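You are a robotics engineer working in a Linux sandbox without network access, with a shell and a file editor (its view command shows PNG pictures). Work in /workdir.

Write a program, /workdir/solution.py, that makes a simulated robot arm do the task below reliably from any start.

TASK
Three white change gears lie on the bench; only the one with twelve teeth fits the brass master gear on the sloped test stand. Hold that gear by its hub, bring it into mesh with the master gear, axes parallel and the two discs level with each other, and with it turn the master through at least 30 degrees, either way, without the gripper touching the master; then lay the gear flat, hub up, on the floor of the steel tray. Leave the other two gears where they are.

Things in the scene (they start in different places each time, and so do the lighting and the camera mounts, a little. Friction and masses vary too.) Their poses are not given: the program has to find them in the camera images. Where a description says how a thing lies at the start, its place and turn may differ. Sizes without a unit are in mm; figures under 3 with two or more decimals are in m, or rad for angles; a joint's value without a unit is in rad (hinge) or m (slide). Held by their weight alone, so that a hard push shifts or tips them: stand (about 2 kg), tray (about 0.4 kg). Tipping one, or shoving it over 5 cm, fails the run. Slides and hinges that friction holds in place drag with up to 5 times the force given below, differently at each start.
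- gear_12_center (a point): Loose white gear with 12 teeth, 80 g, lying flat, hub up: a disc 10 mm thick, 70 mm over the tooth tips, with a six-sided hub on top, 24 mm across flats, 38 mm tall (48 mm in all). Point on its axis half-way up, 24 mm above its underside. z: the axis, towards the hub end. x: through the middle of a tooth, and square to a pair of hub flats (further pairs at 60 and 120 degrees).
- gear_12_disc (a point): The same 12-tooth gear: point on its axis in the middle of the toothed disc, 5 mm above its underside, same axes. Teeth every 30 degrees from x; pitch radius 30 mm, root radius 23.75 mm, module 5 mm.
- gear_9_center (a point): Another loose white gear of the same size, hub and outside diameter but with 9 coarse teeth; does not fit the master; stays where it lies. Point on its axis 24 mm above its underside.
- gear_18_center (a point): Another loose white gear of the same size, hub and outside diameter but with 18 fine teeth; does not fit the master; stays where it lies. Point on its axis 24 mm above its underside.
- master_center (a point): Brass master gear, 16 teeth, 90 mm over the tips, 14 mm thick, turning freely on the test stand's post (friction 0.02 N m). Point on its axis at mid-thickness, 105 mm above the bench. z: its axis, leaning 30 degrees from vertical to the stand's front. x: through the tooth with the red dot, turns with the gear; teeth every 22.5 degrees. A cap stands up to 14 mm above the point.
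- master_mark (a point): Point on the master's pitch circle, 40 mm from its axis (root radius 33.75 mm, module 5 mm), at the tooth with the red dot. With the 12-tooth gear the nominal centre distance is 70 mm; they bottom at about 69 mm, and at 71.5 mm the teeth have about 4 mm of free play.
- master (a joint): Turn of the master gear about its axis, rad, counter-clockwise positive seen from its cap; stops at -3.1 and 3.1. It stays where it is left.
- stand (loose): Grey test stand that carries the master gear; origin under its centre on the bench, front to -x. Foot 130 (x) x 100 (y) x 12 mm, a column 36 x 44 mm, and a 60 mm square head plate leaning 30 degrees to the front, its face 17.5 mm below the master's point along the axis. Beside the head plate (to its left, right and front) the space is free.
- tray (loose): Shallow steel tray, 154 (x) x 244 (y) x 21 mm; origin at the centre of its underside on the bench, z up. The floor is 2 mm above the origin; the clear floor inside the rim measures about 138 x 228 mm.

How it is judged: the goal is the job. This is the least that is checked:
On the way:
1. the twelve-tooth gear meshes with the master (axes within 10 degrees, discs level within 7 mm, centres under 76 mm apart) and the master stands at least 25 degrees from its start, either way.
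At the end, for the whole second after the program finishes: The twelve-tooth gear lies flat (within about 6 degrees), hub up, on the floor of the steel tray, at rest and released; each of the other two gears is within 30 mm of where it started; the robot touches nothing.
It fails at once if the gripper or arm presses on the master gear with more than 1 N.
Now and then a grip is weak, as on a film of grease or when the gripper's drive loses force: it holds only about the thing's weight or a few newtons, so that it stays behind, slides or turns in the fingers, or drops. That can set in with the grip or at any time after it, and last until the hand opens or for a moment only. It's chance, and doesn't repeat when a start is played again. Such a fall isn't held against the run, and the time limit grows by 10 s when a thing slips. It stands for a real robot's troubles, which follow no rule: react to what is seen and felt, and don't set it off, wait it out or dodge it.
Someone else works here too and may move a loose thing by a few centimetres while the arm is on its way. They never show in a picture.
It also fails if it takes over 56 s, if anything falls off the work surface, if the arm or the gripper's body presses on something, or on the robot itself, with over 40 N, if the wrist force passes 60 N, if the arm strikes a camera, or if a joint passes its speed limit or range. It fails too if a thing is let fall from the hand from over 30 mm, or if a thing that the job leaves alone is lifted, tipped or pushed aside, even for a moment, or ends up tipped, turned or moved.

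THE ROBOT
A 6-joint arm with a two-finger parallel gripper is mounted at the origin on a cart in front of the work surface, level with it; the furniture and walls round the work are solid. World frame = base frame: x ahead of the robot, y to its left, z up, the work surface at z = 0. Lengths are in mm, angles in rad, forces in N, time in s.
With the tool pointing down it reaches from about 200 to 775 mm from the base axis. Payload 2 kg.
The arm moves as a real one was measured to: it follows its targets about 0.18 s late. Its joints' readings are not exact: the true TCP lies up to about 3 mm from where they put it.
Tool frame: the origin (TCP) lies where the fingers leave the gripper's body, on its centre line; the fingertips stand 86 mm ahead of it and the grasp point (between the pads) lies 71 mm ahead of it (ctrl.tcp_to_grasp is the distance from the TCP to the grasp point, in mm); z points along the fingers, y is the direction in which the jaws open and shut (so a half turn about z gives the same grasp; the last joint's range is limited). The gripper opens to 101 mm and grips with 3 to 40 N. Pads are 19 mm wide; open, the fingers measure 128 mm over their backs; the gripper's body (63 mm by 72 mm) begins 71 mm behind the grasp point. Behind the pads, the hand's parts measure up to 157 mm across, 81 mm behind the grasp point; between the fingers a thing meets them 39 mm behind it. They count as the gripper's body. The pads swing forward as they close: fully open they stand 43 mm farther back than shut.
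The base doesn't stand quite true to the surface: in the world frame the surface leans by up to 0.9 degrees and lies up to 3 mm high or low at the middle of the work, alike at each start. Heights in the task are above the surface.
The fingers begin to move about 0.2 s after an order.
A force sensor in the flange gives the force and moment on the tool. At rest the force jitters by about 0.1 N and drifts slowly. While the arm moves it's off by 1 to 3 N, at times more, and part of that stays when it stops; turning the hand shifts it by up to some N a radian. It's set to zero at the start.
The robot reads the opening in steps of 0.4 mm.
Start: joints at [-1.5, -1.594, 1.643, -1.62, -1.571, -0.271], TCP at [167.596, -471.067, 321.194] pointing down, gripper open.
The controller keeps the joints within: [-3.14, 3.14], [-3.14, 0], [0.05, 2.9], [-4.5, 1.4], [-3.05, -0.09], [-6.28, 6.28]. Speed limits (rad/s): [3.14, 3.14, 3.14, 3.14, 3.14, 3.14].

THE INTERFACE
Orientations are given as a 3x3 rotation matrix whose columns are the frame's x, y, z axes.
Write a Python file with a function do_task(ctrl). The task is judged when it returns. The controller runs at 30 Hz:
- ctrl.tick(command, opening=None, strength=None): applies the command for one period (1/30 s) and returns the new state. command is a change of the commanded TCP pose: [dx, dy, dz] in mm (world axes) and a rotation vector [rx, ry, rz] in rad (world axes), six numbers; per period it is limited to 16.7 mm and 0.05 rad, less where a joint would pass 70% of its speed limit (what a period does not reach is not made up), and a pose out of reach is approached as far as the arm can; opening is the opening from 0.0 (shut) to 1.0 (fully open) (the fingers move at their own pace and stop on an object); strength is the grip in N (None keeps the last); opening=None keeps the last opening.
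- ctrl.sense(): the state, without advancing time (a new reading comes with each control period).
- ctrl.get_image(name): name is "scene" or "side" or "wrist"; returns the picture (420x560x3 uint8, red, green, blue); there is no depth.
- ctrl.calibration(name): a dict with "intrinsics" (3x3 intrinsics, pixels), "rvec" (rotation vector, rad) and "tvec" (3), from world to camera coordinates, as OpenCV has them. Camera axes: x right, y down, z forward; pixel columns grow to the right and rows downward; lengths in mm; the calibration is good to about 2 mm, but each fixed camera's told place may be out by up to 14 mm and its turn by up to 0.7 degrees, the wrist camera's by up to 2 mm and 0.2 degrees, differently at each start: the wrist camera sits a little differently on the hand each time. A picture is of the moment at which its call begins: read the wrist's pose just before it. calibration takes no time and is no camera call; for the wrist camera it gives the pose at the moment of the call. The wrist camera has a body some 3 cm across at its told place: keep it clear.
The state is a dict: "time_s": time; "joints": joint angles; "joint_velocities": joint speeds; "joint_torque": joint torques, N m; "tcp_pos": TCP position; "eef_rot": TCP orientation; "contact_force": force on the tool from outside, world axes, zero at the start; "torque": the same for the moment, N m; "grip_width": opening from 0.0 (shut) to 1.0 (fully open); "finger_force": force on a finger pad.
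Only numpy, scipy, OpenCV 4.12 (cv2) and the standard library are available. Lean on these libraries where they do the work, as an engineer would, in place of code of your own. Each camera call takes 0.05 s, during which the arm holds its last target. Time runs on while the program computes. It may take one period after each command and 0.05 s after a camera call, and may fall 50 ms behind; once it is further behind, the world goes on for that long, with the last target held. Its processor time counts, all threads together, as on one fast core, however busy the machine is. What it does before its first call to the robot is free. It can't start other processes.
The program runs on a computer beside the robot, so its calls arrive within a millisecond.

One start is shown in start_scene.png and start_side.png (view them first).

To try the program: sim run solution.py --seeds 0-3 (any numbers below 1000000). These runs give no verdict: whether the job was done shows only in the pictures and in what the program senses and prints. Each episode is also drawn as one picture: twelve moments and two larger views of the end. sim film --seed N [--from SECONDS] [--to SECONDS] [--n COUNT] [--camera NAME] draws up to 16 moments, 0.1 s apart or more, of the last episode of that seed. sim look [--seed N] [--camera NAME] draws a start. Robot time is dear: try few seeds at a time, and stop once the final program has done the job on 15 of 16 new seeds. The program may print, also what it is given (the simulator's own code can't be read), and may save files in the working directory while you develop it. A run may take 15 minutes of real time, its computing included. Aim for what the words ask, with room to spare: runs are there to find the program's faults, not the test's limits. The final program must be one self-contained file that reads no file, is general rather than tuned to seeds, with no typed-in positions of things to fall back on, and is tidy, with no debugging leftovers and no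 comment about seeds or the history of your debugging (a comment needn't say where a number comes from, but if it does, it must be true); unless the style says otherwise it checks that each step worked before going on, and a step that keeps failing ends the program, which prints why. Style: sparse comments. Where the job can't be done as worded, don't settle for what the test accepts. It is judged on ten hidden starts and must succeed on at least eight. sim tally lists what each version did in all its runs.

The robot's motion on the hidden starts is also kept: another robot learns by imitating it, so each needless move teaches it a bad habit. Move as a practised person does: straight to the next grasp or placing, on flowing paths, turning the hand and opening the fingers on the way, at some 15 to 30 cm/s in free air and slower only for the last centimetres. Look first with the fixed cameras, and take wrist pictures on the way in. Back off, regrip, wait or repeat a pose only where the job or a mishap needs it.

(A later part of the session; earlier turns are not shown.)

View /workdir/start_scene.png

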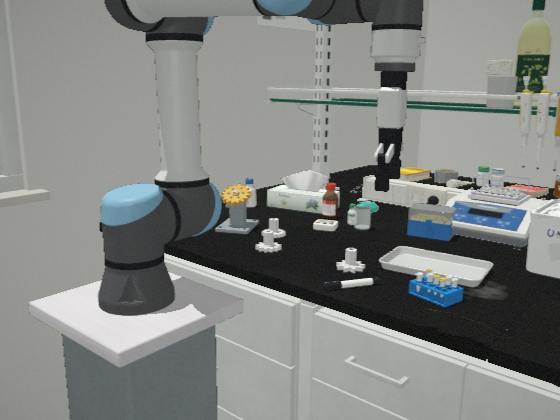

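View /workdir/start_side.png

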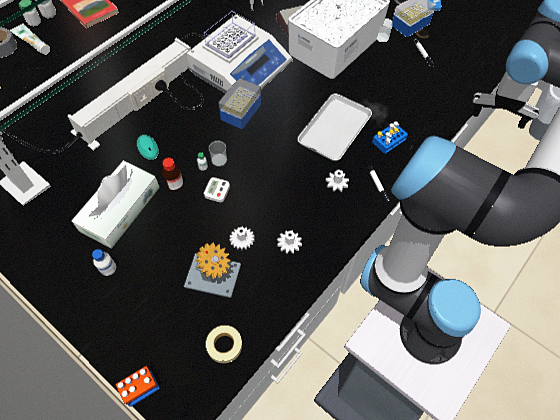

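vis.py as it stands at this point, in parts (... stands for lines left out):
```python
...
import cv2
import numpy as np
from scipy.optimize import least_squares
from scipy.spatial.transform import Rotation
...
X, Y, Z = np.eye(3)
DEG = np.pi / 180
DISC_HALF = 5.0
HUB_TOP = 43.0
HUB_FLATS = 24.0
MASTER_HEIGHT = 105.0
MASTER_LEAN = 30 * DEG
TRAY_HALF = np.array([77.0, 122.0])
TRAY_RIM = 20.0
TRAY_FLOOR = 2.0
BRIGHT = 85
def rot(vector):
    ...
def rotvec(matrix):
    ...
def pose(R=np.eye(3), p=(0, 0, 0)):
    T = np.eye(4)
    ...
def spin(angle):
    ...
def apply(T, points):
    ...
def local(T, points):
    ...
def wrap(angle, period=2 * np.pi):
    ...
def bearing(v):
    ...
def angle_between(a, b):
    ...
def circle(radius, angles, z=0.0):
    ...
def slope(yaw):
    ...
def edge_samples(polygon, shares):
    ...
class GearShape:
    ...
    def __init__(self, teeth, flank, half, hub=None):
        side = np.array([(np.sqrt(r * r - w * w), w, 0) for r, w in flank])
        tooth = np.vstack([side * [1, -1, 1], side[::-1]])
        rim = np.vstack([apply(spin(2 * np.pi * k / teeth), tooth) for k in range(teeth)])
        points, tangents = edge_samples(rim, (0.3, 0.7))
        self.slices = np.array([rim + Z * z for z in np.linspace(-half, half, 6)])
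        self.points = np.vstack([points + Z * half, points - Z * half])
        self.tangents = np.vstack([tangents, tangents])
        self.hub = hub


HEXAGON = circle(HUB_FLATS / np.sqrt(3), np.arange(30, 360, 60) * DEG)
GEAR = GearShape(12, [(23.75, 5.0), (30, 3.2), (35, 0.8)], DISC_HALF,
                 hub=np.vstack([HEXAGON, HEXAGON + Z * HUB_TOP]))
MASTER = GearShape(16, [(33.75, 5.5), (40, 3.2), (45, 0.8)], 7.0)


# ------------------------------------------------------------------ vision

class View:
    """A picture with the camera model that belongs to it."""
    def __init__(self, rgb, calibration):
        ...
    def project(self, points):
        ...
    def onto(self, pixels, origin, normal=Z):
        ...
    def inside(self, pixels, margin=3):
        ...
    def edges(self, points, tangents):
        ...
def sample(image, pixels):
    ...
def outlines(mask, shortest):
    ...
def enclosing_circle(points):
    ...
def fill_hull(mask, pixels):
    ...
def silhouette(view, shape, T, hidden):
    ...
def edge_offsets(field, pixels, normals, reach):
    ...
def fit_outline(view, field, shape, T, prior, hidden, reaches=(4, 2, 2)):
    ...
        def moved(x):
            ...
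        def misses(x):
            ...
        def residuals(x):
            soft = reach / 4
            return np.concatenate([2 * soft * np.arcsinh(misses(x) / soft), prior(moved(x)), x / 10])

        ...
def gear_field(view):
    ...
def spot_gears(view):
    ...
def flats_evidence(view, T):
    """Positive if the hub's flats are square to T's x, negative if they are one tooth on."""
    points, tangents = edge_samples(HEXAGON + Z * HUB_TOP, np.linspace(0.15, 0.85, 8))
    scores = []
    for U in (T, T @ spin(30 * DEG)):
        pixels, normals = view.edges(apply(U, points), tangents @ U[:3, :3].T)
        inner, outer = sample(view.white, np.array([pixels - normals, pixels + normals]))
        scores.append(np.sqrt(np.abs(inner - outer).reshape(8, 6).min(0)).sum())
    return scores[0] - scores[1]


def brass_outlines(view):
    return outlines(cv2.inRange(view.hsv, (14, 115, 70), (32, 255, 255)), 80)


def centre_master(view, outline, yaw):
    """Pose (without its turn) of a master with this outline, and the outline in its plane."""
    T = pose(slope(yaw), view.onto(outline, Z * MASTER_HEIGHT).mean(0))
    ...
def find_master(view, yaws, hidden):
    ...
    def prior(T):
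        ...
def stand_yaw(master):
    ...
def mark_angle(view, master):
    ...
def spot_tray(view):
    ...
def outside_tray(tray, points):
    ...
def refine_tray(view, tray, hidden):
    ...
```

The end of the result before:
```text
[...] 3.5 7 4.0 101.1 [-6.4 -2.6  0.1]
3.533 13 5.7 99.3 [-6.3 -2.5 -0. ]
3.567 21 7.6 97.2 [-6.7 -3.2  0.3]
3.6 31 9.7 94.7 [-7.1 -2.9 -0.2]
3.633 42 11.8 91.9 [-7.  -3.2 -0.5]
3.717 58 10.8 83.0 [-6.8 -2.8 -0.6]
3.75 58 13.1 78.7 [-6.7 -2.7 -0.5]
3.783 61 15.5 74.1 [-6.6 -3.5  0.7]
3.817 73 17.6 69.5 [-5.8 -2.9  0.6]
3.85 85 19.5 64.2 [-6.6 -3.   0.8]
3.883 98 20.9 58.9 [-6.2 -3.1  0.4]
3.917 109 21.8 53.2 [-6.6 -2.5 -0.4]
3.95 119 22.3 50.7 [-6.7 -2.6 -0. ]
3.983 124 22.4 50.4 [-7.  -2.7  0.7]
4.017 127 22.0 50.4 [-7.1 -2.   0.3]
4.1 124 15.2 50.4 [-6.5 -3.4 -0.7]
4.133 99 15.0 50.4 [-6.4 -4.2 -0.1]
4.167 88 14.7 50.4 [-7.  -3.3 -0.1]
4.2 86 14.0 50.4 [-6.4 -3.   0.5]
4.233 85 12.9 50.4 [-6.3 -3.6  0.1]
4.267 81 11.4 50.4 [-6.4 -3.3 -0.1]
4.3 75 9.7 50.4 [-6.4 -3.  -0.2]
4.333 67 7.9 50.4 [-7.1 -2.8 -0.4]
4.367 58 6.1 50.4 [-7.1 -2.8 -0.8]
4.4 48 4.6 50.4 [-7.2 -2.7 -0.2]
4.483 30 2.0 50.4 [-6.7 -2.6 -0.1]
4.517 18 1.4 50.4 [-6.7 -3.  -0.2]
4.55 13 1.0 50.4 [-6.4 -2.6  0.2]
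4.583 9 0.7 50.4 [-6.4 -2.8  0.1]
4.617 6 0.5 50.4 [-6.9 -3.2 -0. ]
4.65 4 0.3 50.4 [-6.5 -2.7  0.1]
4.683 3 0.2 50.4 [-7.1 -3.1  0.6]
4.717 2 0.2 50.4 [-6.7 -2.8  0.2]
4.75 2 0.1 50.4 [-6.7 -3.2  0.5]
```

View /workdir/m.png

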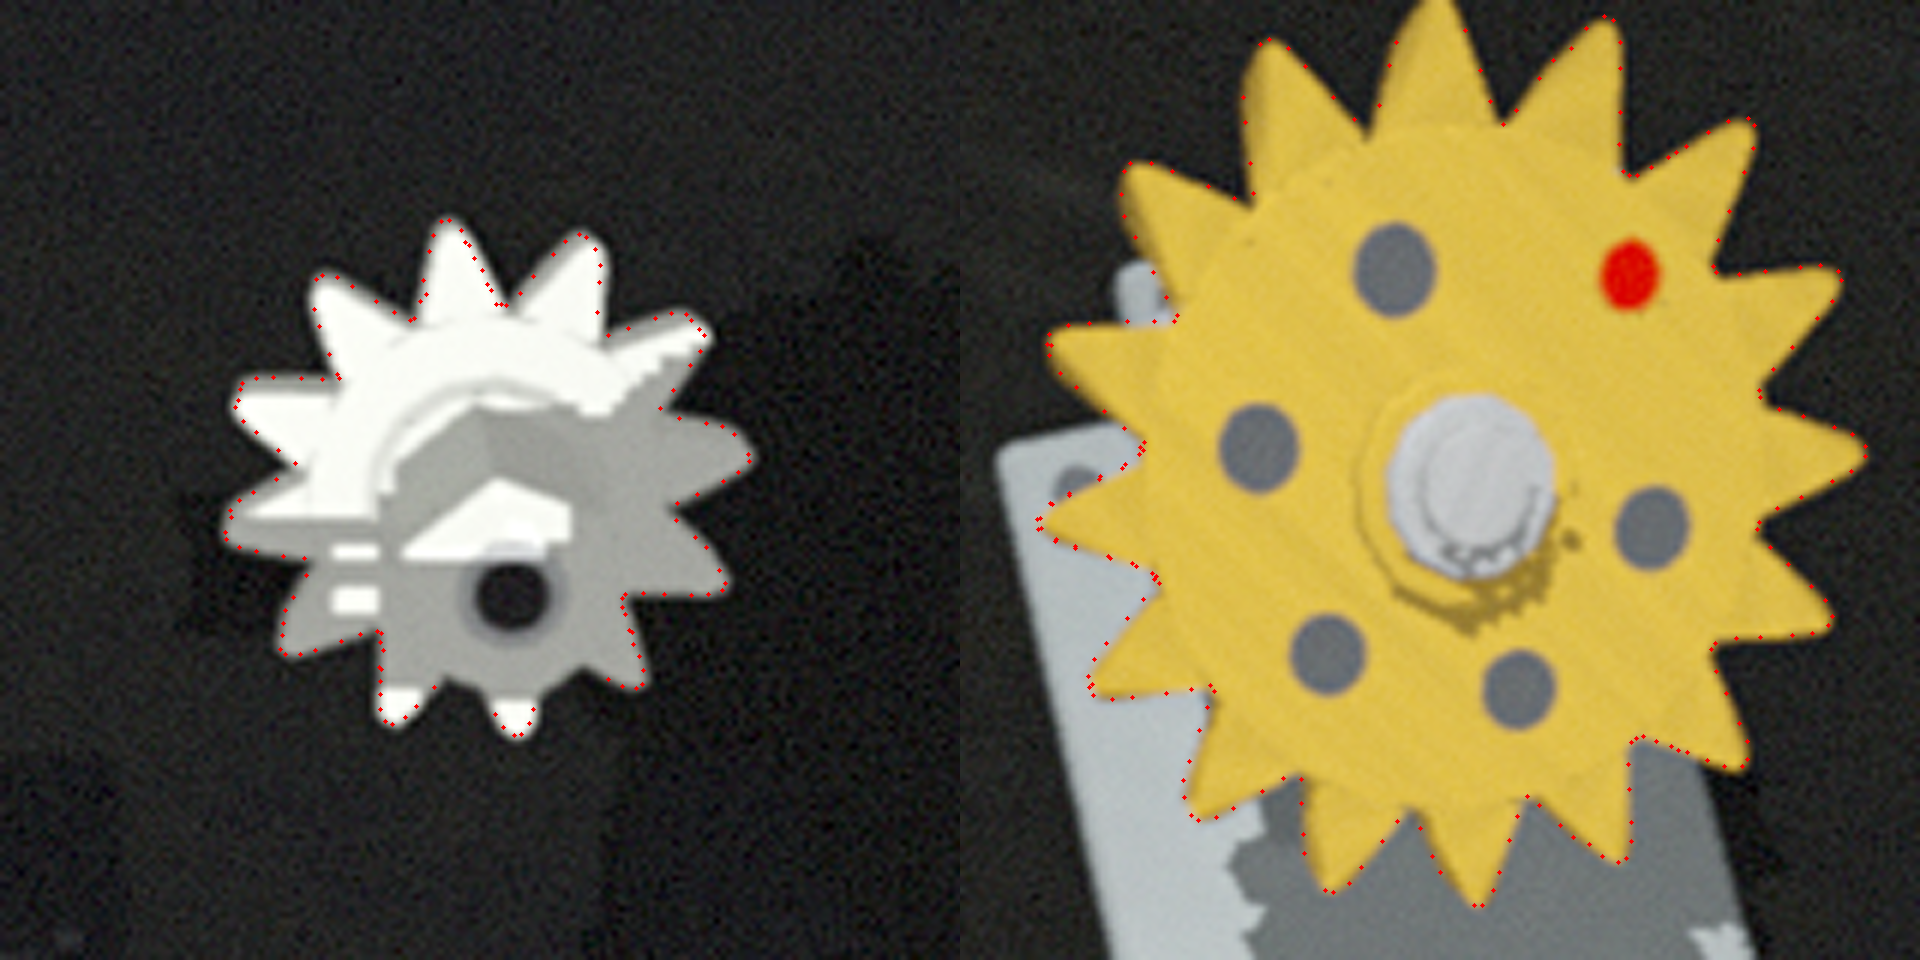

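```bash
cd /workdir; python3 - <<'E'
s=open('vis.py').read()
s=s.replace("[(23.75, 5.0), (30, 3.2), (35, 0.8)]","[(23.75, 5.4), (30, 3.3), (35, 1.25)]").replace("[(33.75, 5.5), (40, 3.2), (45, 0.8)]","[(33.75, 5.7), (40, 3.3), (45, 1.25)]")
s=s.replace("""(0.3, 0.7))
""","""(0.3, 0.7))
        on_tooth = np.linalg.norm(points, axis=1) > flank[0][0] + 1
        points, tangents = points[on_tooth], tangents[on_tooth]
""")
s=s.replace("""            return np.concatenate([2 * soft * np.arcsinh(misses(x) / soft), prior(moved(x)), x / 10])
""","""            return np.r_[2 * soft * np.arcsinh(misses(x) / soft), prior(moved(x)),
                         x[:6] / 10, (x[6] - 0.5) / 0.2]
""")
open('vis.py','w').write(s)
E
python3 v3.py | tail -32 | grep -v tray
cat > act.py <<'E'


def hand_mask(view, state, gear=None):
    """Pixels of a wrist picture that the hand, and a gear in it, may cover."""
    tool = pose(state["eef_rot"], state["tcp_pos"])
    gap = state["grip_width"] * STROKE / 2
    tip = 86 - 43 * state["grip_width"] ** 2
    mask = np.zeros(view.white.shape, np.uint8)
    for x, ys, zs in ((12, (gap - 3, gap + 18), (tip - 35, tip + 2)),
                      (17, (gap - 12, gap + 32), (0, tip - 35)),
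                      (17, (0, 36), (-30, 0))):
        box = np.stack(np.meshgrid((-x, x), ys, zs), -1).reshape(-1, 3)
        for side in (1, -1):
            fill_hull(mask, view.project(apply(tool, box * [1, side, 1])))
    if gear is not None:
        fill_hull(mask, view.project(apply(gear, GEAR.points * 1.06)))
    return mask


# ------------------------------------------------------------------ motion

PERIOD = 1 / 30
LAG = 0.18
STROKE = 101.0
OPEN = 0.48
GRIP_FORCE = 25.0
RAMP = 0.5
# The hand frame lies in the disc of a well-held gear, with z back along the fingers.
HAND = pose(np.diag([1.0, -1, -1]), (0, 0, 102))


class Mishap(Exception):
    """A step went wrong and may be tried again."""


class Failure(Exception):
    """The job cannot go on."""


def shifted(T, offset):
    return pose(p=offset) @ T


def progress(t, duration):
    """Share of a move that is done after t seconds, with smooth ramps at both ends."""
    ramp = min(RAMP, duration / 2)
    if t > duration / 2:
        return 1 - progress(duration - t, duration)
    early = np.clip(t, 0, ramp)
    return ((early - ramp / np.pi * np.sin(np.pi * early / ramp)) / 2
            + max(t - ramp, 0)) / (duration - ramp)


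class Arm:
    """Moves the hand frame along a sum of smooth moves, which blend where they overlap."""

    def __init__(self, ctrl):
        self.ctrl = ctrl
        self.state = ctrl.sense()
        self.opening = OPEN
        self.origin = self.goal = self.sent = self.hand
        self.moves = []

    @property
    def hand(self):
        return pose(self.state["eef_rot"], self.state["tcp_pos"]) @ HAND

    @property
    def now(self):
        return self.state["time_s"]

    @property
    def width(self):
        return self.state["grip_width"] * STROKE

    @property
    def force(self):
        return np.array(self.state["contact_force"])

    def time_left(self):
        return max([start + duration + LAG - self.now for start, duration, _, _ in self.moves],
                   default=0.0)

    def way_left(self):
        return np.linalg.norm(self.goal[:3, 3] - self.hand[:3, 3])

    def move(self, goal, speed=270.0, at_least=0.3, delay=0.0):
        shift = goal[:3, 3] - self.goal[:3, 3]
        turn = rotvec(goal[:3, :3] @ self.goal[:3, :3].T)
        cruise = max(np.linalg.norm(shift) / speed, np.linalg.norm(turn) / 0.9)
        duration = max(at_least, cruise + RAMP if cruise > RAMP else 2 * np.sqrt(cruise * RAMP))
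        self.moves.append((self.now + delay, duration, shift, turn))
        self.goal = goal
        return duration

    def steer(self, goal):
        """Bend the moves under way towards a corrected goal."""
        self.move(goal, at_least=max(0.3, self.time_left() - LAG))

    def halt(self, on_contact=False):
        self.origin = self.goal = self.hand if on_contact else self.sent
        self.moves = []

    def step(self):
        when = self.ctrl.sense()["time_s"] + PERIOD
        R, p = self.origin[:3, :3], self.origin[:3, 3]
        for start, duration, shift, turn in self.moves:
            done = progress(when - start, duration)
            R, p = rot(done * turn) @ R, p + done * shift
        shift, turn = p - self.sent[:3, 3], rotvec(R @ self.sent[:3, :3].T)
        excess = max(1, np.linalg.norm(shift) / 15, np.linalg.norm(turn) / 0.042)
        shift, turn = shift / excess, turn / excess
        self.sent = pose(rot(turn) @ self.sent[:3, :3], self.sent[:3, 3] + shift)
        self.state = self.ctrl.tick(np.r_[shift, turn], self.opening, GRIP_FORCE)

    def look(self, camera="wrist"):
        self.state = self.ctrl.sense()
        calibration = self.ctrl.calibration(camera)
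        return View(self.ctrl.get_image(camera), calibration)


# --------------------------------------------------------------------- job

LOOK_EVERY = 0.3
MESH_DISTANCE = 70.8
CLEAR_DISTANCE = 87.0
MESH_TOOTH = 60 * DEG
GEAR_TURN = 64 * DEG
ENOUGH_TURN = 35 * DEG


class Job:
    def __init__(self, ctrl):
        self.arm = Arm(ctrl)
        self.gear = self.master = self.tray = None
        self.grip = self.first_grip = None
        self.flats_votes = 0.0
        self.misses = 0
        self.mark = None
        self.turned = False

    def run(self):
        self.survey()
        for _ in range(5):
            try:
                if self.grip is None:
                    self.pick()
                if not self.turned:
                    self.turn_master()
                self.place()
                return
            except Mishap as mishap:
                print(f"{self.arm.now:.1f} s: {mishap}")
                return
        raise Failure("too many mishaps")

    def drive(self, until=lambda: False, push_limit=None):
        """Run the moves to their end or until a condition holds, watching grip and force."""
        arm = self.arm
        before = arm.force
        while arm.time_left() > 0:
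            arm.step()
            if self.grip is not None and arm.width < HUB_FLATS - 5:
                raise Mishap("the gear slipped out of the fingers")
            if push_limit and np.linalg.norm(arm.force - before) > push_limit:
                arm.halt(on_contact=True)
                raise Mishap("the hand met resistance")
            if until():
                return

    def drive_for(self, seconds, push_limit=None):
        end = self.arm.now + seconds
        self.drive(lambda: self.arm.now >= end, push_limit)

    def home_in(self, observe, target, near, name):
        """Keep correcting the move under way from wrist pictures until its goal is near."""
        arm = self.arm
        self.drive(lambda: arm.way_left() < 330)
        for _ in range(14):
            if observe():
                arm.steer(target())
                if arm.way_left() < near:
                    return
            end = arm.now + LOOK_EVERY
            far = arm.way_left() >= near
            self.drive(lambda: arm.now >= end or (far and arm.way_left() < 0.9 * near))
        raise Mishap(f"the {name} is not where it was expected")

    def survey(self):
        for _ in range(3):
            view = self.arm.look("side")
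            self.gear = next(iter(spot_gears(view)), None)
            self.master = find_master(view, np.array([-40, 0, 40]) * DEG, np.zeros_like(view.white))
            self.tray = spot_tray(view)
            missing = [name for name in ("gear", "master", "tray") if getattr(self, name) is None]
            if not missing:
                return
        raise Failure("the side camera does not show the " + " or the ".join(missing))

    def observe_gear(self):
        def lying(T):
            return np.r_[(T[2, 3] - DISC_HALF) / 2, T[:2, 2] / 0.01]

        view = self.arm.look()
        hidden = hand_mask(view, self.arm.state)
        for guess in spot_gears(view)[:1] + [self.gear]:
            T, share = fit_outline(view, gear_field(view), GEAR, guess, lying, hidden)
            if share > 0.65:
                drift = bearing(T[:3, 0]) - bearing(self.gear[:3, 0])
                self.gear = T @ spin(wrap(drift, 30 * DEG) - drift)
                self.flats_votes += flats_evidence(view, self.gear)
                if self.flats_votes < 0:
                    self.gear, self.flats_votes = self.gear @ spin(30 * DEG), -self.flats_votes
                return True
        return False

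    def observe_grip(self, view):
        hand = self.arm.hand
        expected = hand @ self.grip

        def between_pads(T):
            change = np.linalg.inv(expected) @ T
            return np.r_[change[:3, 3] / 2, rotvec(change[:3, :3]) / (0.01, 0.04, 0.03)]

        T, share = fit_outline(view, gear_field(view), GEAR, expected, between_pads,
                               hand_mask(view, self.arm.state))
        self.misses = 0 if share > 0.6 else self.misses + 1
        if not self.misses:
            self.grip = np.linalg.inv(hand) @ T
        slip = np.linalg.inv(self.first_grip) @ self.grip
        if self.misses > 1 or np.linalg.norm(slip[:3, 3]) > 7 or angle_between(slip[:3, 2], Z) > 8 * DEG:
            raise Mishap("the gear shifted in the fingers")

    def observe_master(self):
        view = self.arm.look()
        self.observe_grip(view)
        yaw = stand_yaw(self.master)
        found = find_master(view, [yaw], hand_mask(view, self.arm.state, self.arm.hand @ self.grip))
        if found is None:
            return False
        self.master, self.mark = found, mark_angle(view, found)
        return self.mark is not None and not self.misses

    def observe_tray(self):
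        view = self.arm.look()
        tray = refine_tray(view, self.tray, hand_mask(view, self.arm.state, self.arm.hand @ self.grip))
        if tray is not None:
            self.tray = tray
        return tray is not None

    def grasp_pose(self, yaw):
        """The grasp on a pair of flats nearest to a yaw that keeps the knuckles off the master."""
        def cost(T):
            knuckles = apply(T, np.array([60 * Y, -60 * Y])) - self.master[:3, 3]
            crowding = max(0, 85 - np.linalg.norm(knuckles[:, :2], axis=1).min())
            return abs(wrap(bearing(T[:3, 0]) - yaw)) + crowding / 10

        return min((self.gear @ spin(k * 60 * DEG) for k in range(6)), key=cost)

    def pick(self):
        arm = self.arm
        standoff = 100 * Z
        yaw = bearing(self.gear[:3, 3]) + 5 * DEG
        arm.move(pose(rot(Z * yaw), self.gear[:3, 3] + standoff))
        self.home_in(self.observe_gear,
                     lambda: shifted(self.grasp_pose(bearing(arm.goal[:3, 0])), standoff), 85, "gear")
        arm.move(shifted(arm.goal, -standoff), speed=140)
        self.drive(lambda: arm.way_left() < 75)
        if self.observe_gear():
            grasp = self.grasp_pose(bearing(arm.goal[:3, 0]))
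            if np.linalg.norm(grasp[:3, 3] - arm.goal[:3, 3]) > 10:
                raise Mishap("the gear was moved")
            arm.steer(grasp)
        self.drive(lambda: arm.time_left() < 0.25, push_limit=12)
        arm.opening = 0.0
        widths = []
        while len(widths) < 45 and (len(widths) < 12 or np.ptp(widths[-4:]) > 0.5 or arm.width > 40):
            arm.step()
            widths.append(arm.width)
        if abs(arm.width - HUB_FLATS) > 2:
            raise Mishap("the fingers did not close on the hub's flats")
        self.grip = self.first_grip = np.eye(4)
        self.misses = 0

    def mesh_pose(self, side, distance, height=0.0, turn=0.0):
        """Hand pose with the gear beside the master, a tooth towards it before the turn."""
        head = pose(slope(stand_yaw(self.master)), self.master[:3, 3])
        gear = head @ spin(side) @ pose(rot(Z * (np.pi - MESH_TOOTH + turn)), (distance, 0, height))
        return gear @ np.linalg.inv(self.grip)

    def gap_near(self, side):
        """Direction, from up the slope, of the master's tooth gap nearest to the given one."""
        tooth = bearing(self.master[:3, 0] @ slope(stand_yaw(self.master)))
        return side + wrap(tooth + np.pi / 16 - side, np.pi / 8)

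    def turn_master(self):
        arm = self.arm
        side = -90 * DEG

        def above():
            nonlocal side
            side = self.gap_near(side)
            return self.mesh_pose(side, CLEAR_DISTANCE + 8, 45)

        goal = above()
        arm.move(shifted(arm.goal, Z * (goal[2, 3] - arm.goal[2, 3])))
        arm.move(goal, delay=0.45, at_least=1.2)
        self.drive_for(0.5)
        self.observe_grip(arm.look())
        self.drive_for(LOOK_EVERY)
        self.home_in(self.observe_master, above, 30, "master")

        arm.move(self.mesh_pose(side, CLEAR_DISTANCE), speed=130)
        self.drive(lambda: arm.way_left() < 15, push_limit=12)
        self.home_in(self.observe_master, lambda: self.mesh_pose(self.gap_near(side), CLEAR_DISTANCE), 20, "master")
        side, start = self.gap_near(side), self.mark

        arm.move(self.mesh_pose(side, MESH_DISTANCE), at_least=0.8)
        self.drive(lambda: arm.time_left() < LAG, push_limit=12)
        self.observe_master()
        arm.move(self.mesh_pose(side, MESH_DISTANCE))
        arm.move(self.mesh_pose(side, MESH_DISTANCE, turn=GEAR_TURN), at_least=1.9)
        while arm.time_left() > 0:
            self.drive_for(0.42, push_limit=15)
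            if self.observe_master() and arm.time_left() > 0.6:
                arm.move(self.mesh_pose(side, MESH_DISTANCE, turn=GEAR_TURN), at_least=0.4)
        turn = abs(wrap(self.mark - start))
        if turn < ENOUGH_TURN:
            raise Mishap("the master did not follow")
        print(f"{arm.now:.1f} s: master turned by {turn / DEG:.0f} degrees")
        self.turned = True
        arm.move(self.mesh_pose(side, CLEAR_DISTANCE + 10, 15, GEAR_TURN), at_least=0.7)
        self.drive_for(0.3)

    def tray_pose(self, height):
        rest = np.r_[self.tray[:2], TRAY_FLOOR + DISC_HALF + height]
        return pose(rot(Z * (self.tray[2] + 45 * DEG)), rest) @ np.linalg.inv(self.grip)

    def set_down(self, rest, margin=8):
        """Lower the gear, slowly over the last margin, until it touches; then let go."""
        arm = self.arm
        duration = arm.move(shifted(rest, Z * margin), speed=160)
        arm.move(shifted(rest, -12 * Z), speed=16, delay=max(0, duration - RAMP))
        self.drive(lambda: arm.hand[2, 3] < rest[2, 3] + 45)
        pushes = []

        def touched():
            pushes.append(arm.force[2])
            return pushes[-1] - np.median(pushes[-20:]) > 4

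        self.drive(touched)
        if not touched():
            raise Mishap("the gear found nothing to rest on")
        arm.halt(on_contact=True)
        self.gear, self.grip = arm.hand @ self.grip, None
        arm.opening = OPEN
        for _ in range(30):
            arm.step()
            if arm.width > HUB_FLATS + 4:
                break

    def place(self):
        arm = self.arm
        arm.move(self.tray_pose(85))
        self.home_in(self.observe_tray, lambda: self.tray_pose(85), 80, "tray")
        self.set_down(self.tray_pose(0))
        arm.move(shifted(arm.goal, 70 * Z))
        self.drive()
        arm.look()


def do_task(ctrl):
    try:
        Job(ctrl).run()
    except Failure as failure:
        print(f"Stopped: {failure}")
E
cat > dbg.py <<'E'


import pickle, time, traceback
np.set_printoptions(precision=1,suppress=True,linewidth=170)
class Spy:
    def __init__(s,c): s.c=c;s.L=[];s.T=[];s.log=[]
    def sense(s): return s.c.sense()
    def calibration(s,n): s.k=s.c.calibration(n);s.s=s.c.sense();return s.k
    def get_image(s,n): im=s.c.get_image(n);s.L.append((n,im,s.k,s.s));return im
    def tick(s,*a): r=s.c.tick(*HOOK(s,*a));s.T.append((r,a));return r
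HOOK=lambda s,*a:a
_do,_fit=do_task,fit_outline
def fit_outline(view,field,shape,*a,**k):
    T,sh=_fit(view,field,shape,*a,**k)
    h=np.linalg.inv(pose(SPY.s['eef_rot'],SPY.s['tcp_pos'])@HAND)@T
    SPY.log.append((len(SPY.L)-1,SPY.s['time_s'],'G' if shape is not MASTER else 'M',T,h,sh))
    return T,sh
_init=Job.__init__
def _i(self,c): _init(self,c);SPY.job=self
Job.__init__=_i
def do_task(ctrl):
    global SPY
    SPY=Spy(ctrl)
    try: _do(SPY)
    except Exception: print(traceback.format_exc()[-900:])
    finally:
        name='d/r%d.pkl'%(int(SPY.L[0][1].sum())%100000);j=SPY.job
        print(name,'gear',j.gear[:3,3],'tray',j.tray)
        pickle.dump((SPY.L,SPY.T,SPY.log),open(name,'wb'))
E
cat > show.py <<'E'
import sys,pickle
from solution import *
np.set_printoptions(precision=1,suppress=True,linewidth=170)
L,T,log=pickle.load(open('d/r%s.pkl'%sys.argv[1],'rb'))
if sys.argv[2]=='fit':
    for i,t,k,W,h,sh in log:
        if k=='G': g=W;gi=i
        x='' if k=='G' else 'yaw %.1f'%(stand_yaw(W)/DEG)
        if k=='M' and i and gi==i: r=local(W,g[:3,3]);x+=' dist %.1f lev %.1f ang %.1f'%(np.hypot(*r[:2]),r[2],angle_between(g[:3,2],W[:3,2])/DEG)
        print(i,'%.2f'%t,k,'%.2f'%sh,W[:3,3],*((h[:3,3],rotvec(h[:3,:3])/DEG) if k=='G' else ()),x)
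elif sys.argv[2]=='t':
    for (a,_),(b,c) in list(zip(T,T[1:]))[::int(sys.argv[5])]:
        if float(sys.argv[3])<b['time_s']<float(sys.argv[4]):
            p,q=[(pose(s['eef_rot'],s['tcp_pos'])@HAND)[:3,3] for s in (a,b)]
            print('%.2f'%b['time_s'],q,'v%d'%(np.linalg.norm(q-p)/(b['time_s']-a['time_s'])),b['contact_force'],'w%.1f f%.1f'%(b['grip_width']*101,b['finger_force']))
else:
    im=[cv2.putText(L[int(i)][1][...,::-1].copy(),'%s %.2f'%(i,L[int(i)][3]['time_s']),(5,20),0,.6,(0,255,0)) for i in sys.argv[2:]]
    while len(im)%3: im.append(im[0]*0)
    cv2.imwrite('m.png',np.vstack([np.hstack(im[i:i+3]) for i in range(0,len(im),3)]))
E
cat vis.py act.py > solution.py; cat solution.py dbg.py > dev.py; sim run dev.py --seeds 0
```

```text
2 gear [462.01  72.38   0.07] [-0.1  -1.51] 9.5 0.95 -4.3823323 0.019
3 gear [460.23  64.93   3.7 ] [-2.54  1.94] -24.3 0.78 -2.5923595 0.029
4 gear [457.93  64.26   5.54] [-0.42 -0.7 ] 8.7 1.0 -22.085346 0.04
5 gear [457.26  65.18   2.55] [ 4.02 -7.66] 9.1 0.94 -2.3556032 0.035
6 gear [456.96  64.72   1.89] [7.54 0.09] 9.0 0.91 -5.7497835 0.019
7 gear [456.58  64.68   0.35] [7.96 0.88] 8.9 0.92 -5.4482126 0.015
8 gear [456.17  64.59  -0.93] [8.09 0.86] 8.8 0.91 -7.829834 0.018
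9 gear [456.77  64.46   2.04] [ 1.55 -0.48] 8.9 0.96 -10.4861555 0.015
10 gear [456.95  64.36   2.86] [ 1.03 -0.56] 8.8 0.95 -8.800079 0.014
11 gear [457.05  64.37   2.99] [0.95 0.05] 8.9 0.97 -8.038472 0.013
12 gear [457.62  63.9    4.08] [-1.02 -1.81] 8.9 0.93 0.5105896 0.011
13 gear [457.36  64.45   4.95] [-0.35 -1.61] 8.9 0.9 -9.703291 0.017
14 gear [456.95  64.2    2.79] [-1.64 -0.9 ] 9.0 0.94 -8.14332 0.015
15 gear [456.69  64.17   3.02] [ 0.03 -0.33] 8.9 0.94 -4.102951 0.015
15 master [529.49 325.53 103.99] 39.68108805420604 29.724906913304665 None 0.009
16 gear [456.63  64.12   1.97] [-0.26 -0.44] 9.1 0.94 -7.9038124 0.024
16 master [529.41 324.46 104.73] 25.04215345348152 31.261957167343585 -0.79412480965742 0.011
17 gear [456.37  65.59   3.83] [-0.45 -0.42] 9.1 0.96 -21.326881 0.02
17 master [529.7  324.92 103.6 ] 28.996142782493823 30.44077686733892 -0.84648468721725 0.011
18 gear [456.57  64.91   3.  ] [-0.24 -0.68] 9.1 0.99 -1.3166246 0.011
18 master [529.18 324.42 104.6 ] 31.76865917417226 30.656223710227994 -0.8901179185171082 0.012
21 gear [456.49  64.99   3.12] [ 0.1  -0.67] 8.8 0.99 -0.8914871 0.011
21 master [529.09 324.46 104.64] 31.486912156480418 30.590890405751438 -0.8813912722571365 0.011
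22 gear [456.65  64.44   3.  ] [-0.34 -0.72] 9.0 0.96 -15.28046 0.012
22 master [528.66 324.56 105.91] 36.24559504624833 30.42145682539078 -0.9599310885968814 0.011
23 gear [456.26  64.66   1.34] [ 8.13 -0.46] 8.9 0.59 -2.9698772 0.012
12 [(25.6, 0.93), (28.1, 0.91), (31.5, 0.86), (33.5, 0.83), (35.0, 0.68)]
16 [(35.6, 0.48), (38.1, 0.48), (41.5, 0.48), (43.5, 0.44), (45.0, 0.46)]
seed 0: ran (5.47 s)
  peaks (forces smoothed over 0.04 s; joint_speed as a share of its limit): {'wrist_N': 8.44, 'joint_speed': 0.26}
  printed:
    4.2 s: the fingers did not close on the hub's flats
    d/r56874.pkl gear [457.4  64.1   4.2] tray [ 619.2 -301.1   -0.2]
seed 0 drawn, picture: /workdir/pics/film_12_0.png
1 run
```

```bash
cd /workdir; python3 show.py 56874 fit; python3 show.py 56874 t 0 5 2; python3 show.py 56874 1 2 3 4 -2 -1
```

View /workdir/pics/film_12_0.png

```text
0 0.00 M 0.75 [516.9 334.1  99.8] yaw -34.9
0 0.00 M 0.82 [516.2 334.5 101.9] yaw 10.7
0 0.00 M 0.97 [516.  334.5 101.9] yaw 36.4
1 1.55 G 0.97 [458.2  63.8   5.8] [   5.7  309.9 -158. ] [ 0.4  0.1 37.6] 
2 1.87 G 0.99 [457.9  64.4   5. ] [  55.1  221.6 -143.5] [ 0.5 -0.2 25.7] 
3 2.18 G 0.98 [457.7  64.5   4.7] [  77.3  131.1 -130. ] [0.4 0.1 9.7] 
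4 2.50 G 0.99 [457.6  64.1   5.8] [  58.8   50.1 -115. ] [ 0.5  0.6 -9.3] 
5 3.12 G 0.95 [457.4  64.1   4.2] [  0.3  -2.1 -73.4] [ -0.5  -0.6 -29.8] 
0.12 [ 167.6 -471.1  219.2] v0 [ 0.2 -0.  -0. ] w101.1 f0.0
0.18 [ 167.8 -470.8  219.1] v6 [-0.2  0.2  0.3] w101.1 f0.0
0.25 [ 168.3 -469.6  218.9] v25 [-0.5 -0.7 -0.1] w101.1 f0.0
0.32 [ 169.8 -466.7  218.2] v56 [-0.8 -0.8  0.5] w97.2 f0.0
0.38 [ 172.4 -461.6  217.1] v100 [-1.2 -0.7  0.5] w91.9 f0.0
0.45 [ 176.5 -453.7  215.5] v147 [-0.6 -0.8  0.6] w84.8 f0.0
0.52 [ 182.  -443.1  213.4] v191 [-0.7 -0.5 -0.5] w76.6 f0.0
0.58 [ 188.5 -430.3  210.8] v226 [-2.6 -0.1 -0.8] w67.0 f0.0
0.65 [ 195.9 -416.1  207.9] v248 [-1.5  0.8  0.3] w56.0 f0.0
0.72 [ 203.5 -401.1  204.9] v258 [-2.  -0.4 -0.3] w48.6 f0.0
0.78 [ 211.4 -385.7  201.7] v264 [-2.8  0.4  0.2] w48.6 f0.0
0.85 [ 219.4 -370.1  198.5] v267 [-1.6 -0.9  0.2] w48.6 f0.0
0.92 [ 227.3 -354.4  195.2] v268 [-2.2 -0.4 -1. ] w48.6 f0.0
0.98 [ 235.3 -338.7  191.9] v269 [-2.9 -0.5 -0.8] w48.6 f0.0
1.05 [ 243.3 -322.9  188.6] v269 [-2.8 -0.2 -0. ] w48.6 f0.0
1.12 [ 251.3 -307.1  185.3] v269 [-3.6  0.5 -0.2] w48.6 f0.0
1.18 [ 259.3 -291.4  182. ] v270 [-2.8 -0.6 -0.1] w48.6 f0.0
1.25 [ 267.3 -275.6  178.7] v269 [-3.8 -0.4  0. ] w48.6 f0.0
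1.32 [ 275.3 -259.8  175.4] v269 [-4.7 -0.3 -0.8] w48.6 f0.0
1.38 [ 283.3 -244.   172. ] v269 [-3.5  0.7 -0.1] w48.6 f0.0
1.45 [ 291.3 -228.3  168.7] v270 [-4.4 -1.5 -0.2] w48.6 f0.0
1.52 [ 299.2 -212.5  165.4] v269 [-4.2 -0.  -0.2] w48.6 f0.0
1.63 [ 312.8 -185.6  159.8] v260 [-4.   0.1  0.5] w48.6 f0.0
1.70 [ 319.2 -172.6  157.1] v227 [-5.7 -2.4  0. ] w48.6 f0.0
1.77 [ 327.6 -156.7  153.7] v284 [-5.5 -0.4 -0.8] w48.6 f0.0
1.83 [ 336.4 -139.8  150.2] v289 [-5.6 -1.2 -0.3] w48.6 f0.0
1.95 [ 351.1 -112.2  144.4] v268 [-3.8 -0.3 -0.8] w48.6 f0.0
2.02 [ 357.7 -100.   141.8] v207 [-6.5 -2.4  0.3] w48.6 f0.0
2.08 [365.2 -87.2 139. ] v234 [-6.8 -3.   0.1] w48.6 f0.0
2.15 [373.8 -73.  136. ] v257 [-7.3 -2.2 -0.5] w48.6 f0.0
2.27 [389.5 -47.3 130.3] v262 [-6.4 -1.9  0.4] w48.6 f0.0
2.33 [396.6 -35.4 127.7] v206 [-6.9 -2.7 -0.2] w48.6 f0.0
2.40 [404.2 -23.2 125. ] v226 [-7.5 -4.4 -0.6] w48.6 f0.0
2.47 [412.8  -9.6 122. ] v249 [-7.4 -4.5  0.1] w48.6 f0.0
2.58 [428.3  15.5 116.4] v257 [-6.6 -4.1 -0.2] w48.6 f0.0
2.65 [435.2  27.2 113.6] v203 [-7.4 -6.1 -0.2] w48.6 f0.0
2.72 [442.4  39.2 110.7] v217 [-7.1 -4.4 -0.9] w48.6 f0.0
2.78 [448.6  49.9 107.3] v179 [-5.8 -5.5 -1.4] w48.6 f0.0
2.85 [452.5  57.1 103.5] v121 [-7.  -6.8  0.5] w48.6 f0.0
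2.92 [454.6  61.1  98.8] v93 [-6.6 -6.1  0.2] w48.6 f0.0
2.98 [455.7  63.2  92.9] v97 [-7.3 -6.9  0.6] w48.6 f0.0
3.05 [456.3  64.2  85.8] v112 [-7.  -7.3  0.6] w48.6 f0.0
3.12 [456.5  64.7  77.6] v125 [-7.  -7.  -0.1] w48.6 f0.0
3.23 [456.6  65.1  63.3] v111 [-7.4 -7.3  0.3] w48.6 f0.0
3.30 [456.9  65.1  54.4] v141 [-7.3 -7.1 -0.1] w48.6 f0.0
3.37 [456.9  65.1  44.6] v147 [-7.6 -7.9  0. ] w48.6 f0.0
3.43 [457.   65.1  35.1] v140 [-7.6 -6.9  0.2] w48.6 f0.0
3.50 [457.   65.1  26.5] v125 [-7.  -6.4 -0.6] w48.6 f0.0
3.57 [457.1  65.   19.1] v104 [-7.5 -7.7 -0.3] w48.6 f0.0
3.63 [457.2  65.   13.4] v80 [-7.8 -7.3 -1.4] w48.6 f0.0
3.70 [457.3  65.    9.3] v54 [-7.5 -6.9 -0.3] w48.6 f0.0
3.77 [457.4  64.9   6.9] v32 [-7.4 -7.1 -0.2] w48.6 f0.0
3.83 [457.5  64.9   5.5] v18 [-7.5 -7.3  0. ] w48.6 f0.0
3.90 [457.6  64.9   4.8] v8 [-7.3 -7.4 -0.4] w45.4 f0.0
3.97 [457.6  64.9   4.5] v4 [-7.5 -7.  -0.3] w37.2 f0.0
4.03 [457.6  64.9   4.3] v2 [-7.5 -7.2  1.1] w28.7 f1.0
4.10 [457.9  64.9   4.6] v4 [-9.7 -6.8  7. ] w26.2 f21.2
4.17 [457.9  64.9   4.6] v0 [-10.1  -6.7   7.7] w26.2 f21.2
```

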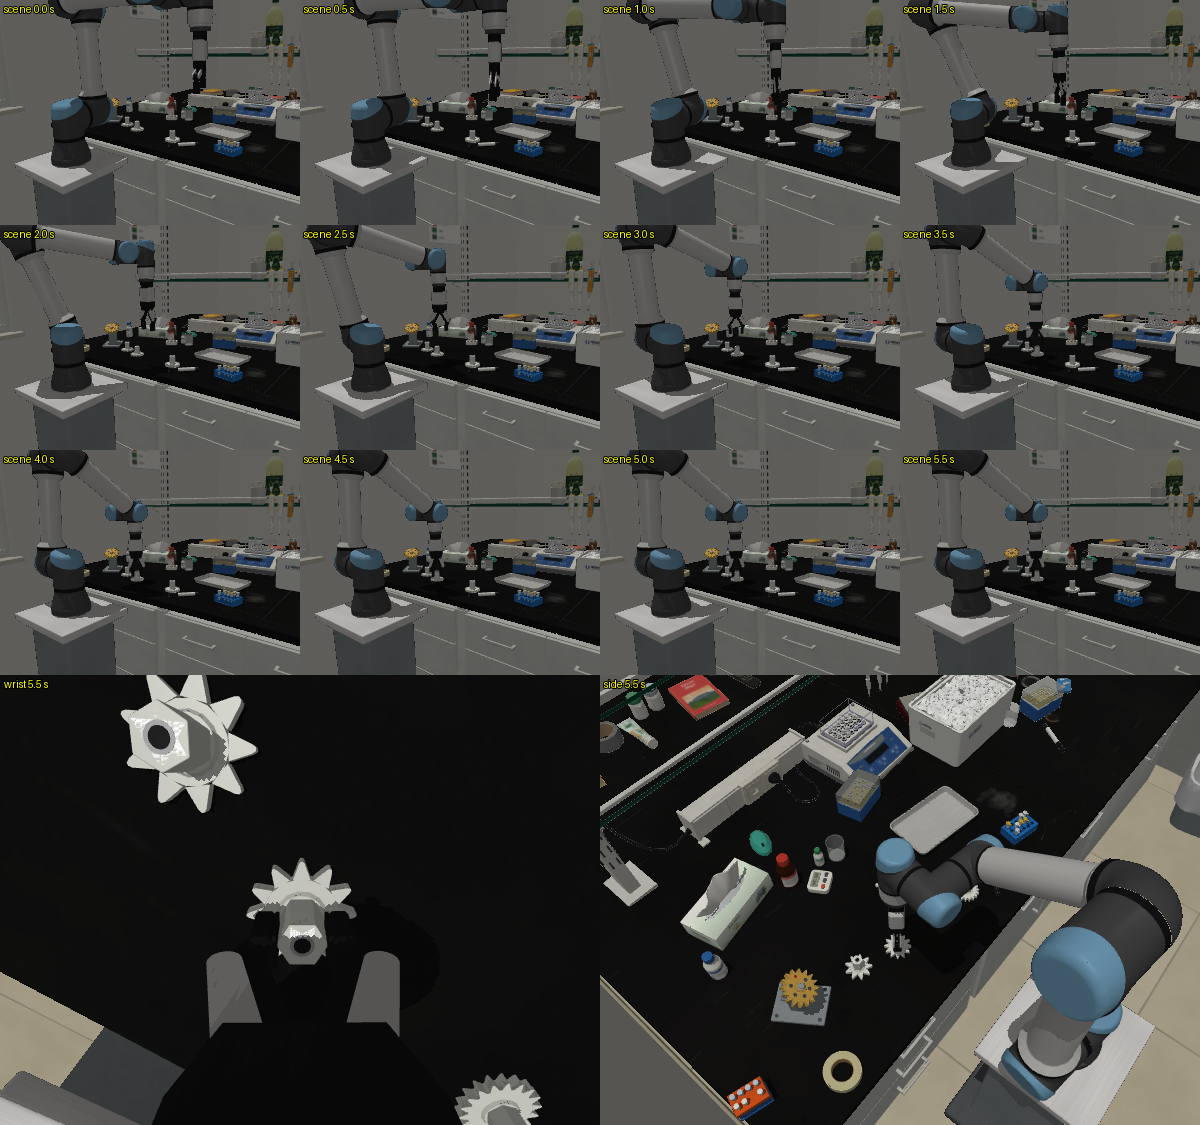

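```bash
cd /workdir; python3 - <<'E'
s=open('vis.py').read()
s=s.replace("np.arange(30, 360, 60)","np.arange(0, 360, 60)").replace("square to T's x","square to T's y")
s=s.replace('''def brass_outlines''','''def bores(view):
    """Pixels of the dark round spots that may be the bore in a hub's top."""
    spots = []
    for outline in outlines(view.white > 0.8 * BRIGHT, 14):
        if len(outline) < 80 and cv2.contourArea(outline, oriented=True) > 0:
            centre, size, _ = cv2.fitEllipse(outline)
            if min(size) > 0.4 * max(size):
                spots.append(centre)
    return np.reshape(spots, (-1, 2))


def brass_outlines''')
open('vis.py','w').write(s)
s=open('act.py').read()
s=s.replace('''
        def between_pads(T):''','''        spots = bores(view)
        bore = spots[np.linalg.norm(spots - view.project(apply(expected, Z * HUB_TOP)), axis=1) < 15]

        def between_pads(T):''')
s=s.replace("(0.01, 0.04, 0.03)]","(0.01, 0.04, 0.03),\n                         3 * (view.project(apply(T, Z * HUB_TOP)) - bore).ravel()]")
s=s.replace("abs(arm.width - HUB_FLATS) > 2:","abs(arm.width - HUB_FLATS + 1.5) > 2:")
open('act.py','w').write(s)
E
cat > mk.sh <<'E'
cat vis.py act.py > solution.py; cat solution.py dbg.py > dev.py
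E
sh mk.sh; sim run dev.py --seeds 0;python3 show.py 56874 fit; python3 show.py 56874 t 3.8 25 3
```

```text
seed 0: ran (12.75 s)
  peaks (forces smoothed over 0.04 s; joint_speed as a share of its limit): {'wrist_N': 5.73, 'joint_speed': 0.26}
  printed:
    11.4 s: the master is not where it was expected
    d/r56874.pkl gear [457.2  64.5   4. ] tray [ 619.2 -301.1   -0.2]
seed 0 drawn, picture: /workdir/pics/film_13_0.png
1 run
0 0.00 M 0.75 [516.9 334.1  99.8] yaw -34.9
0 0.00 M 0.82 [516.2 334.5 101.9] yaw 10.7
0 0.00 M 0.97 [516.  334.5 101.9] yaw 36.4
1 1.55 G 0.97 [458.2  63.8   5.8] [   5.7  309.9 -158. ] [ 0.4  0.1 37.6] 
2 1.87 G 0.99 [457.9  64.3   5.2] [  52.3  222.1 -143.3] [ 0.4 -0.  26.5] 
3 2.18 G 0.96 [457.8  64.5   4.9] [  58.9  133.3 -128.6] [ 0.3 -0.1 16.3] 
4 2.47 G 0.98 [457.5  64.5   4.9] [  38.    61.9 -114.9] [0.3 0.2 8.2] 
5 3.08 G 0.97 [457.2  64.5   4. ] [  0.1  -1.1 -72.8] [-0.2  0.3  0.2] 
6 4.67 G 1.00 [456.9  65.2  32.1] [ 0.6  0.  -0.2] [ 0.4 -0.2  0.1] 
7 5.02 G 0.97 [463.9  72.  111.6] [0.7 0.  0.1] [ 0.5 -0.1  0.1] 
8 5.33 G 0.97 [492.2 108.6 141.5] [ 1.  -0.   0.5] [ 0.4 -0.5  0.2] 
8 5.33 M 0.00 [524.8 306.7 105. ] yaw 36.4 dist 175.8 lev 103.5 ang 23.2
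9 5.65 G 0.74 [528.2 159.  145.9] [ 1.  -0.   0.4] [ 0.4 -0.3  0.2] 
9 5.65 M 0.92 [529.1 324.8 105.7] yaw 35.3 dist 148.7 lev 83.6 ang 16.6
10 5.97 G 0.98 [563.4 211.9 150.5] [ 1.  -0.   0.4] [ 0.4 -0.3  0.2] 
10 5.97 M 0.95 [528.9 324.6 105.3] yaw 36.0 dist 112.0 lev 58.5 ang 9.4
11 7.02 G 0.98 [623.6 284.6 120.3] [ 0.9 -0.1  0.2] [ 0.4 -0.4  0.2] 
11 7.02 M 0.90 [529.  324.1 105.6] yaw 35.0 dist 102.5 lev -15.0 ang 0.6
12 7.33 G 0.98 [624.  284.  120.6] [ 0.9 -0.1  0.1] [ 0.4 -0.4  0.2] 
12 7.33 M 0.90 [529.  324.  105.6] yaw 34.9 dist 103.1 lev -14.8 ang 0.3
13 7.65 G 1.00 [624.1 283.4 121.4] [ 1.  -0.1  0.2] [ 0.4 -0.5  0.2] 
13 7.65 M 0.90 [529.  324.1 105.7] yaw 34.8 dist 103.7 lev -14.2 ang 0.4
14 7.97 G 1.00 [624.1 283.2 121.5] [ 0.9 -0.1  0.2] [ 0.3 -0.4  0.2] 
14 7.97 M 0.94 [529.  324.1 105.7] yaw 34.9 dist 103.7 lev -14.1 ang 0.4
15 8.28 G 1.00 [624.1 283.3 121.4] [ 0.9 -0.1  0.2] [ 0.4 -0.4  0.2] 
15 8.28 M 0.92 [529.  324.  105.5] yaw 35.2 dist 103.8 lev -13.6 ang 0.5
16 8.60 G 1.00 [624.  283.5 121.2] [ 0.9 -0.1  0.2] [ 0.4 -0.4  0.2] 
16 8.60 M 0.90 [529.  324.  105.6] yaw 35.1 dist 103.5 lev -14.0 ang 0.3
17 8.92 G 1.00 [624.  283.6 121.2] [ 1.  -0.1  0.2] [ 0.4 -0.4  0.2] 
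17 8.92 M 0.90 [529.  324.  105.6] yaw 35.2 dist 103.5 lev -14.0 ang 0.2
18 9.23 G 1.00 [624.1 283.6 121.1] [ 1.  -0.1  0.2] [ 0.4 -0.5  0.2] 
18 9.23 M 0.90 [529.  324.  105.8] yaw 35.0 dist 103.4 lev -14.3 ang 0.2
19 9.55 G 0.98 [624.1 283.4 121.3] [ 0.9 -0.1  0.2] [ 0.4 -0.4  0.2] 
19 9.55 M 0.90 [528.9 324.  105.4] yaw 34.9 dist 103.7 lev -13.9 ang 0.4
20 9.87 G 1.00 [624.1 283.3 121.3] [ 0.9 -0.1  0.3] [ 0.3 -0.4  0.2] 
20 9.87 M 0.93 [529.  324.  105.7] yaw 34.8 dist 103.7 lev -14.2 ang 0.3
21 10.18 G 1.00 [624.1 283.4 121.2] [ 0.9 -0.1  0.1] [ 0.4 -0.4  0.2] 
21 10.18 M 0.90 [529.  324.  105.6] yaw 35.0 dist 103.7 lev -14.0 ang 0.3
22 10.50 G 0.98 [624.1 283.4 121.5] [ 1.  -0.1  0.3] [ 0.4 -0.4  0.2] 
22 10.50 M 0.90 [529.  324.  105.8] yaw 35.0 dist 103.6 lev -14.0 ang 0.3
23 10.82 G 1.00 [624.2 283.4 121.3] [ 0.9 -0.1  0.2] [ 0.4 -0.4  0.2] 
23 10.82 M 0.90 [529.  324.  105.6] yaw 35.1 dist 103.7 lev -13.8 ang 0.3
24 11.13 G 1.00 [624.2 283.5 121.3] [ 0.9 -0.1  0.2] [ 0.4 -0.4  0.2] 
24 11.13 M 0.89 [529.  324.  105.8] yaw 35.1 dist 103.6 lev -14.1 ang 0.3
3.87 [456.4  65.1   4.6] v8 [-7.  -4.  -0.3] w45.4 f0.0
3.97 [456.4  65.1   4.2] v2 [-7.2 -3.8 -0.2] w33.0 f0.0
4.07 [456.6  65.    4.3] v8 [-8.2 -3.4  6.3] w23.4 f23.2
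4.17 [456.6  65.    4.3] v0 [-8.6 -3.8  5. ] w23.4 f23.0
4.27 [456.6  65.    4.3] v0 [-8.  -3.7  4.3] w23.4 f23.0
4.37 [456.3  65.1   4.6] v8 [-7.4 -3.5 -1.6] w23.4 f22.3
4.47 [456.2  65.1   7.8] v47 [-7.1 -3.4 -2.2] w23.4 f22.3
4.57 [456.1  65.1  16.6] v110 [-6.6 -3.6 -2.4] w23.4 f22.3
4.67 [456.4  65.   32.3] v180 [-7.1 -4.5 -2.6] w23.4 f22.3
4.82 [457.   65.2  62.4] v200 [-7.1 -4.1 -3.4] w23.4 f22.3
4.92 [458.9  66.9  88.1] v268 [-6.4 -4.  -0.4] w23.4 f22.3
5.02 [463.2  71.8 111.5] v226 [-6.9 -5.  -0.5] w23.4 f22.3
5.17 [472.7  84.1 132.4] v146 [-8.3 -6.8 -1.4] w23.4 f22.3
5.27 [483.2  97.5 138.6] v199 [-6.7 -6.1 -1. ] w23.4 f22.3
5.42 [501.  121.4 142.5] v195 [-7.5 -4.3 -2.8] w23.4 f22.3
5.52 [510.9 135.  143.7] v182 [-8.4 -7.4 -0.9] w23.4 f22.3
5.62 [523.3 152.4 144.9] v221 [-7.8 -6.  -1.9] w23.4 f22.3
5.77 [539.9 177.4 146.5] v164 [-6.8 -7.7 -2.9] w23.4 f22.3
5.87 [550.3 193.1 148. ] v208 [-6.9 -8.7 -2.6] w23.4 f22.3
5.97 [562.9 211.2 149.8] v219 [-5.8 -7.9 -2. ] w23.4 f22.3
6.12 [579.9 233.2 152.8] v167 [-7.  -8.7 -3.6] w23.4 f22.3
6.22 [592.2 246.6 154.5] v176 [ -6.  -10.   -3.1] w23.4 f22.3
6.32 [602.4 257.4 153.5] v134 [-6.1 -9.5 -3. ] w23.4 f22.3
6.42 [609.6 265.3 149.1] v110 [-6.2 -8.9 -4.1] w23.4 f22.3
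6.52 [614.6 271.4 141.9] v105 [-5.9 -9.7 -4.2] w23.4 f22.3
6.62 [618.2 276.3 133.8] v97 [-5.4 -8.6 -3.9] w23.4 f22.3
6.72 [620.8 280.1 126.9] v73 [-5.2 -9.3 -3.9] w23.4 f22.3
6.82 [622.3 282.4 122.5] v41 [-5.2 -9.1 -4.5] w23.4 f22.3
6.92 [623.1 283.5 120.5] v17 [-5.7 -9.  -3.8] w23.4 f22.3
7.02 [623.4 283.9 119.7] v5 [-5.6 -9.1 -4. ] w23.4 f22.3
7.17 [623.5 284.  119.5] v1 [-5.5 -9.  -3.7] w23.4 f22.3
7.27 [623.6 283.7 119.7] v6 [-5.8 -8.9 -4.1] w23.4 f22.3
7.42 [623.8 283.  120.4] v5 [-5.6 -9.2 -4.3] w23.4 f22.3
7.52 [623.8 282.8 120.6] v1 [-5.  -9.3 -4.1] w23.4 f22.3
7.62 [623.8 282.7 120.7] v1 [-5.1 -9.  -3.9] w23.4 f22.3
7.77 [623.8 282.6 120.8] v0 [-4.8 -9.1 -4.1] w23.4 f22.3
7.87 [623.8 282.6 120.8] v0 [-5.  -9.1 -4.1] w23.4 f22.3
7.97 [623.8 282.5 120.8] v0 [-5.1 -9.1 -4.3] w23.4 f22.3
8.12 [623.8 282.4 120.8] v0 [-5.1 -8.9 -4.1] w23.4 f22.3
8.22 [623.8 282.5 120.8] v1 [-5.1 -9.1 -3.9] w23.4 f22.3
8.37 [623.8 282.6 120.8] v0 [-5.1 -9.3 -4.1] w23.4 f22.3
8.47 [623.8 282.7 120.8] v1 [-5.3 -9.1 -3.7] w23.4 f22.3
8.57 [623.8 282.8 120.7] v1 [-5.  -9.  -3.9] w23.4 f22.3
8.72 [623.8 282.9 120.5] v1 [-5.1 -9.2 -3.8] w23.4 f22.3
8.82 [623.8 282.9 120.5] v0 [-5.5 -9.  -4.3] w23.4 f22.3
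8.92 [623.8 282.9 120.5] v1 [-5.3 -9.2 -3.9] w23.4 f22.3
9.07 [623.8 282.9 120.6] v0 [-5.3 -9.4 -4.2] w23.4 f22.3
9.17 [623.8 282.8 120.6] v0 [-5.3 -9.2 -3.8] w23.4 f22.3
9.32 [623.8 282.8 120.5] v0 [-5.3 -9.3 -4. ] w23.4 f22.3
9.42 [623.8 282.8 120.5] v0 [-5.2 -9.2 -4. ] w23.4 f22.3
9.52 [623.8 282.7 120.6] v1 [-5.3 -9.4 -4.1] w23.4 f22.3
9.67 [623.8 282.7 120.8] v1 [-5.7 -9.6 -3.9] w23.4 f22.3
9.77 [623.9 282.6 120.8] v0 [-5.7 -9.3 -3.7] w23.4 f22.3
9.87 [623.9 282.6 120.7] v1 [-5.4 -9.5 -4.2] w23.4 f22.3
10.02 [623.9 282.6 120.6] v0 [-5.7 -9.6 -3.5] w23.4 f22.3
10.12 [623.9 282.6 120.6] v1 [-4.9 -9.6 -3.7] w23.4 f22.3
10.27 [623.8 282.7 120.8] v1 [-5.2 -9.2 -4. ] w23.4 f22.3
10.37 [623.8 282.7 120.8] v0 [-5.5 -9.4 -3.6] w23.4 f22.3
10.47 [623.8 282.7 120.8] v0 [-4.9 -9.2 -3.4] w23.4 f22.3
10.62 [623.8 282.7 120.8] v0 [-5.3 -9.3 -3.5] w23.4 f22.3
10.72 [623.9 282.7 120.8] v0 [-5.2 -9.4 -3.5] w23.4 f22.3
10.82 [623.9 282.7 120.8] v0 [-5.3 -9.3 -3.8] w23.4 f22.3
10.97 [624.  282.7 120.8] v0 [-5.3 -9.2 -3.6] w23.4 f22.3
11.07 [623.9 282.8 120.8] v0 [-5.2 -9.1 -3.8] w23.4 f22.3
11.22 [623.9 282.8 120.7] v0 [-5.7 -9.1 -4.4] w23.4 f22.3
11.32 [623.9 282.9 120.7] v0 [-5.6 -9.5 -4.1] w23.4 f22.3
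11.42 [623.9 282.8 120.7] v1 [-5.5 -9.8 -3.9] w23.4 f22.3
```

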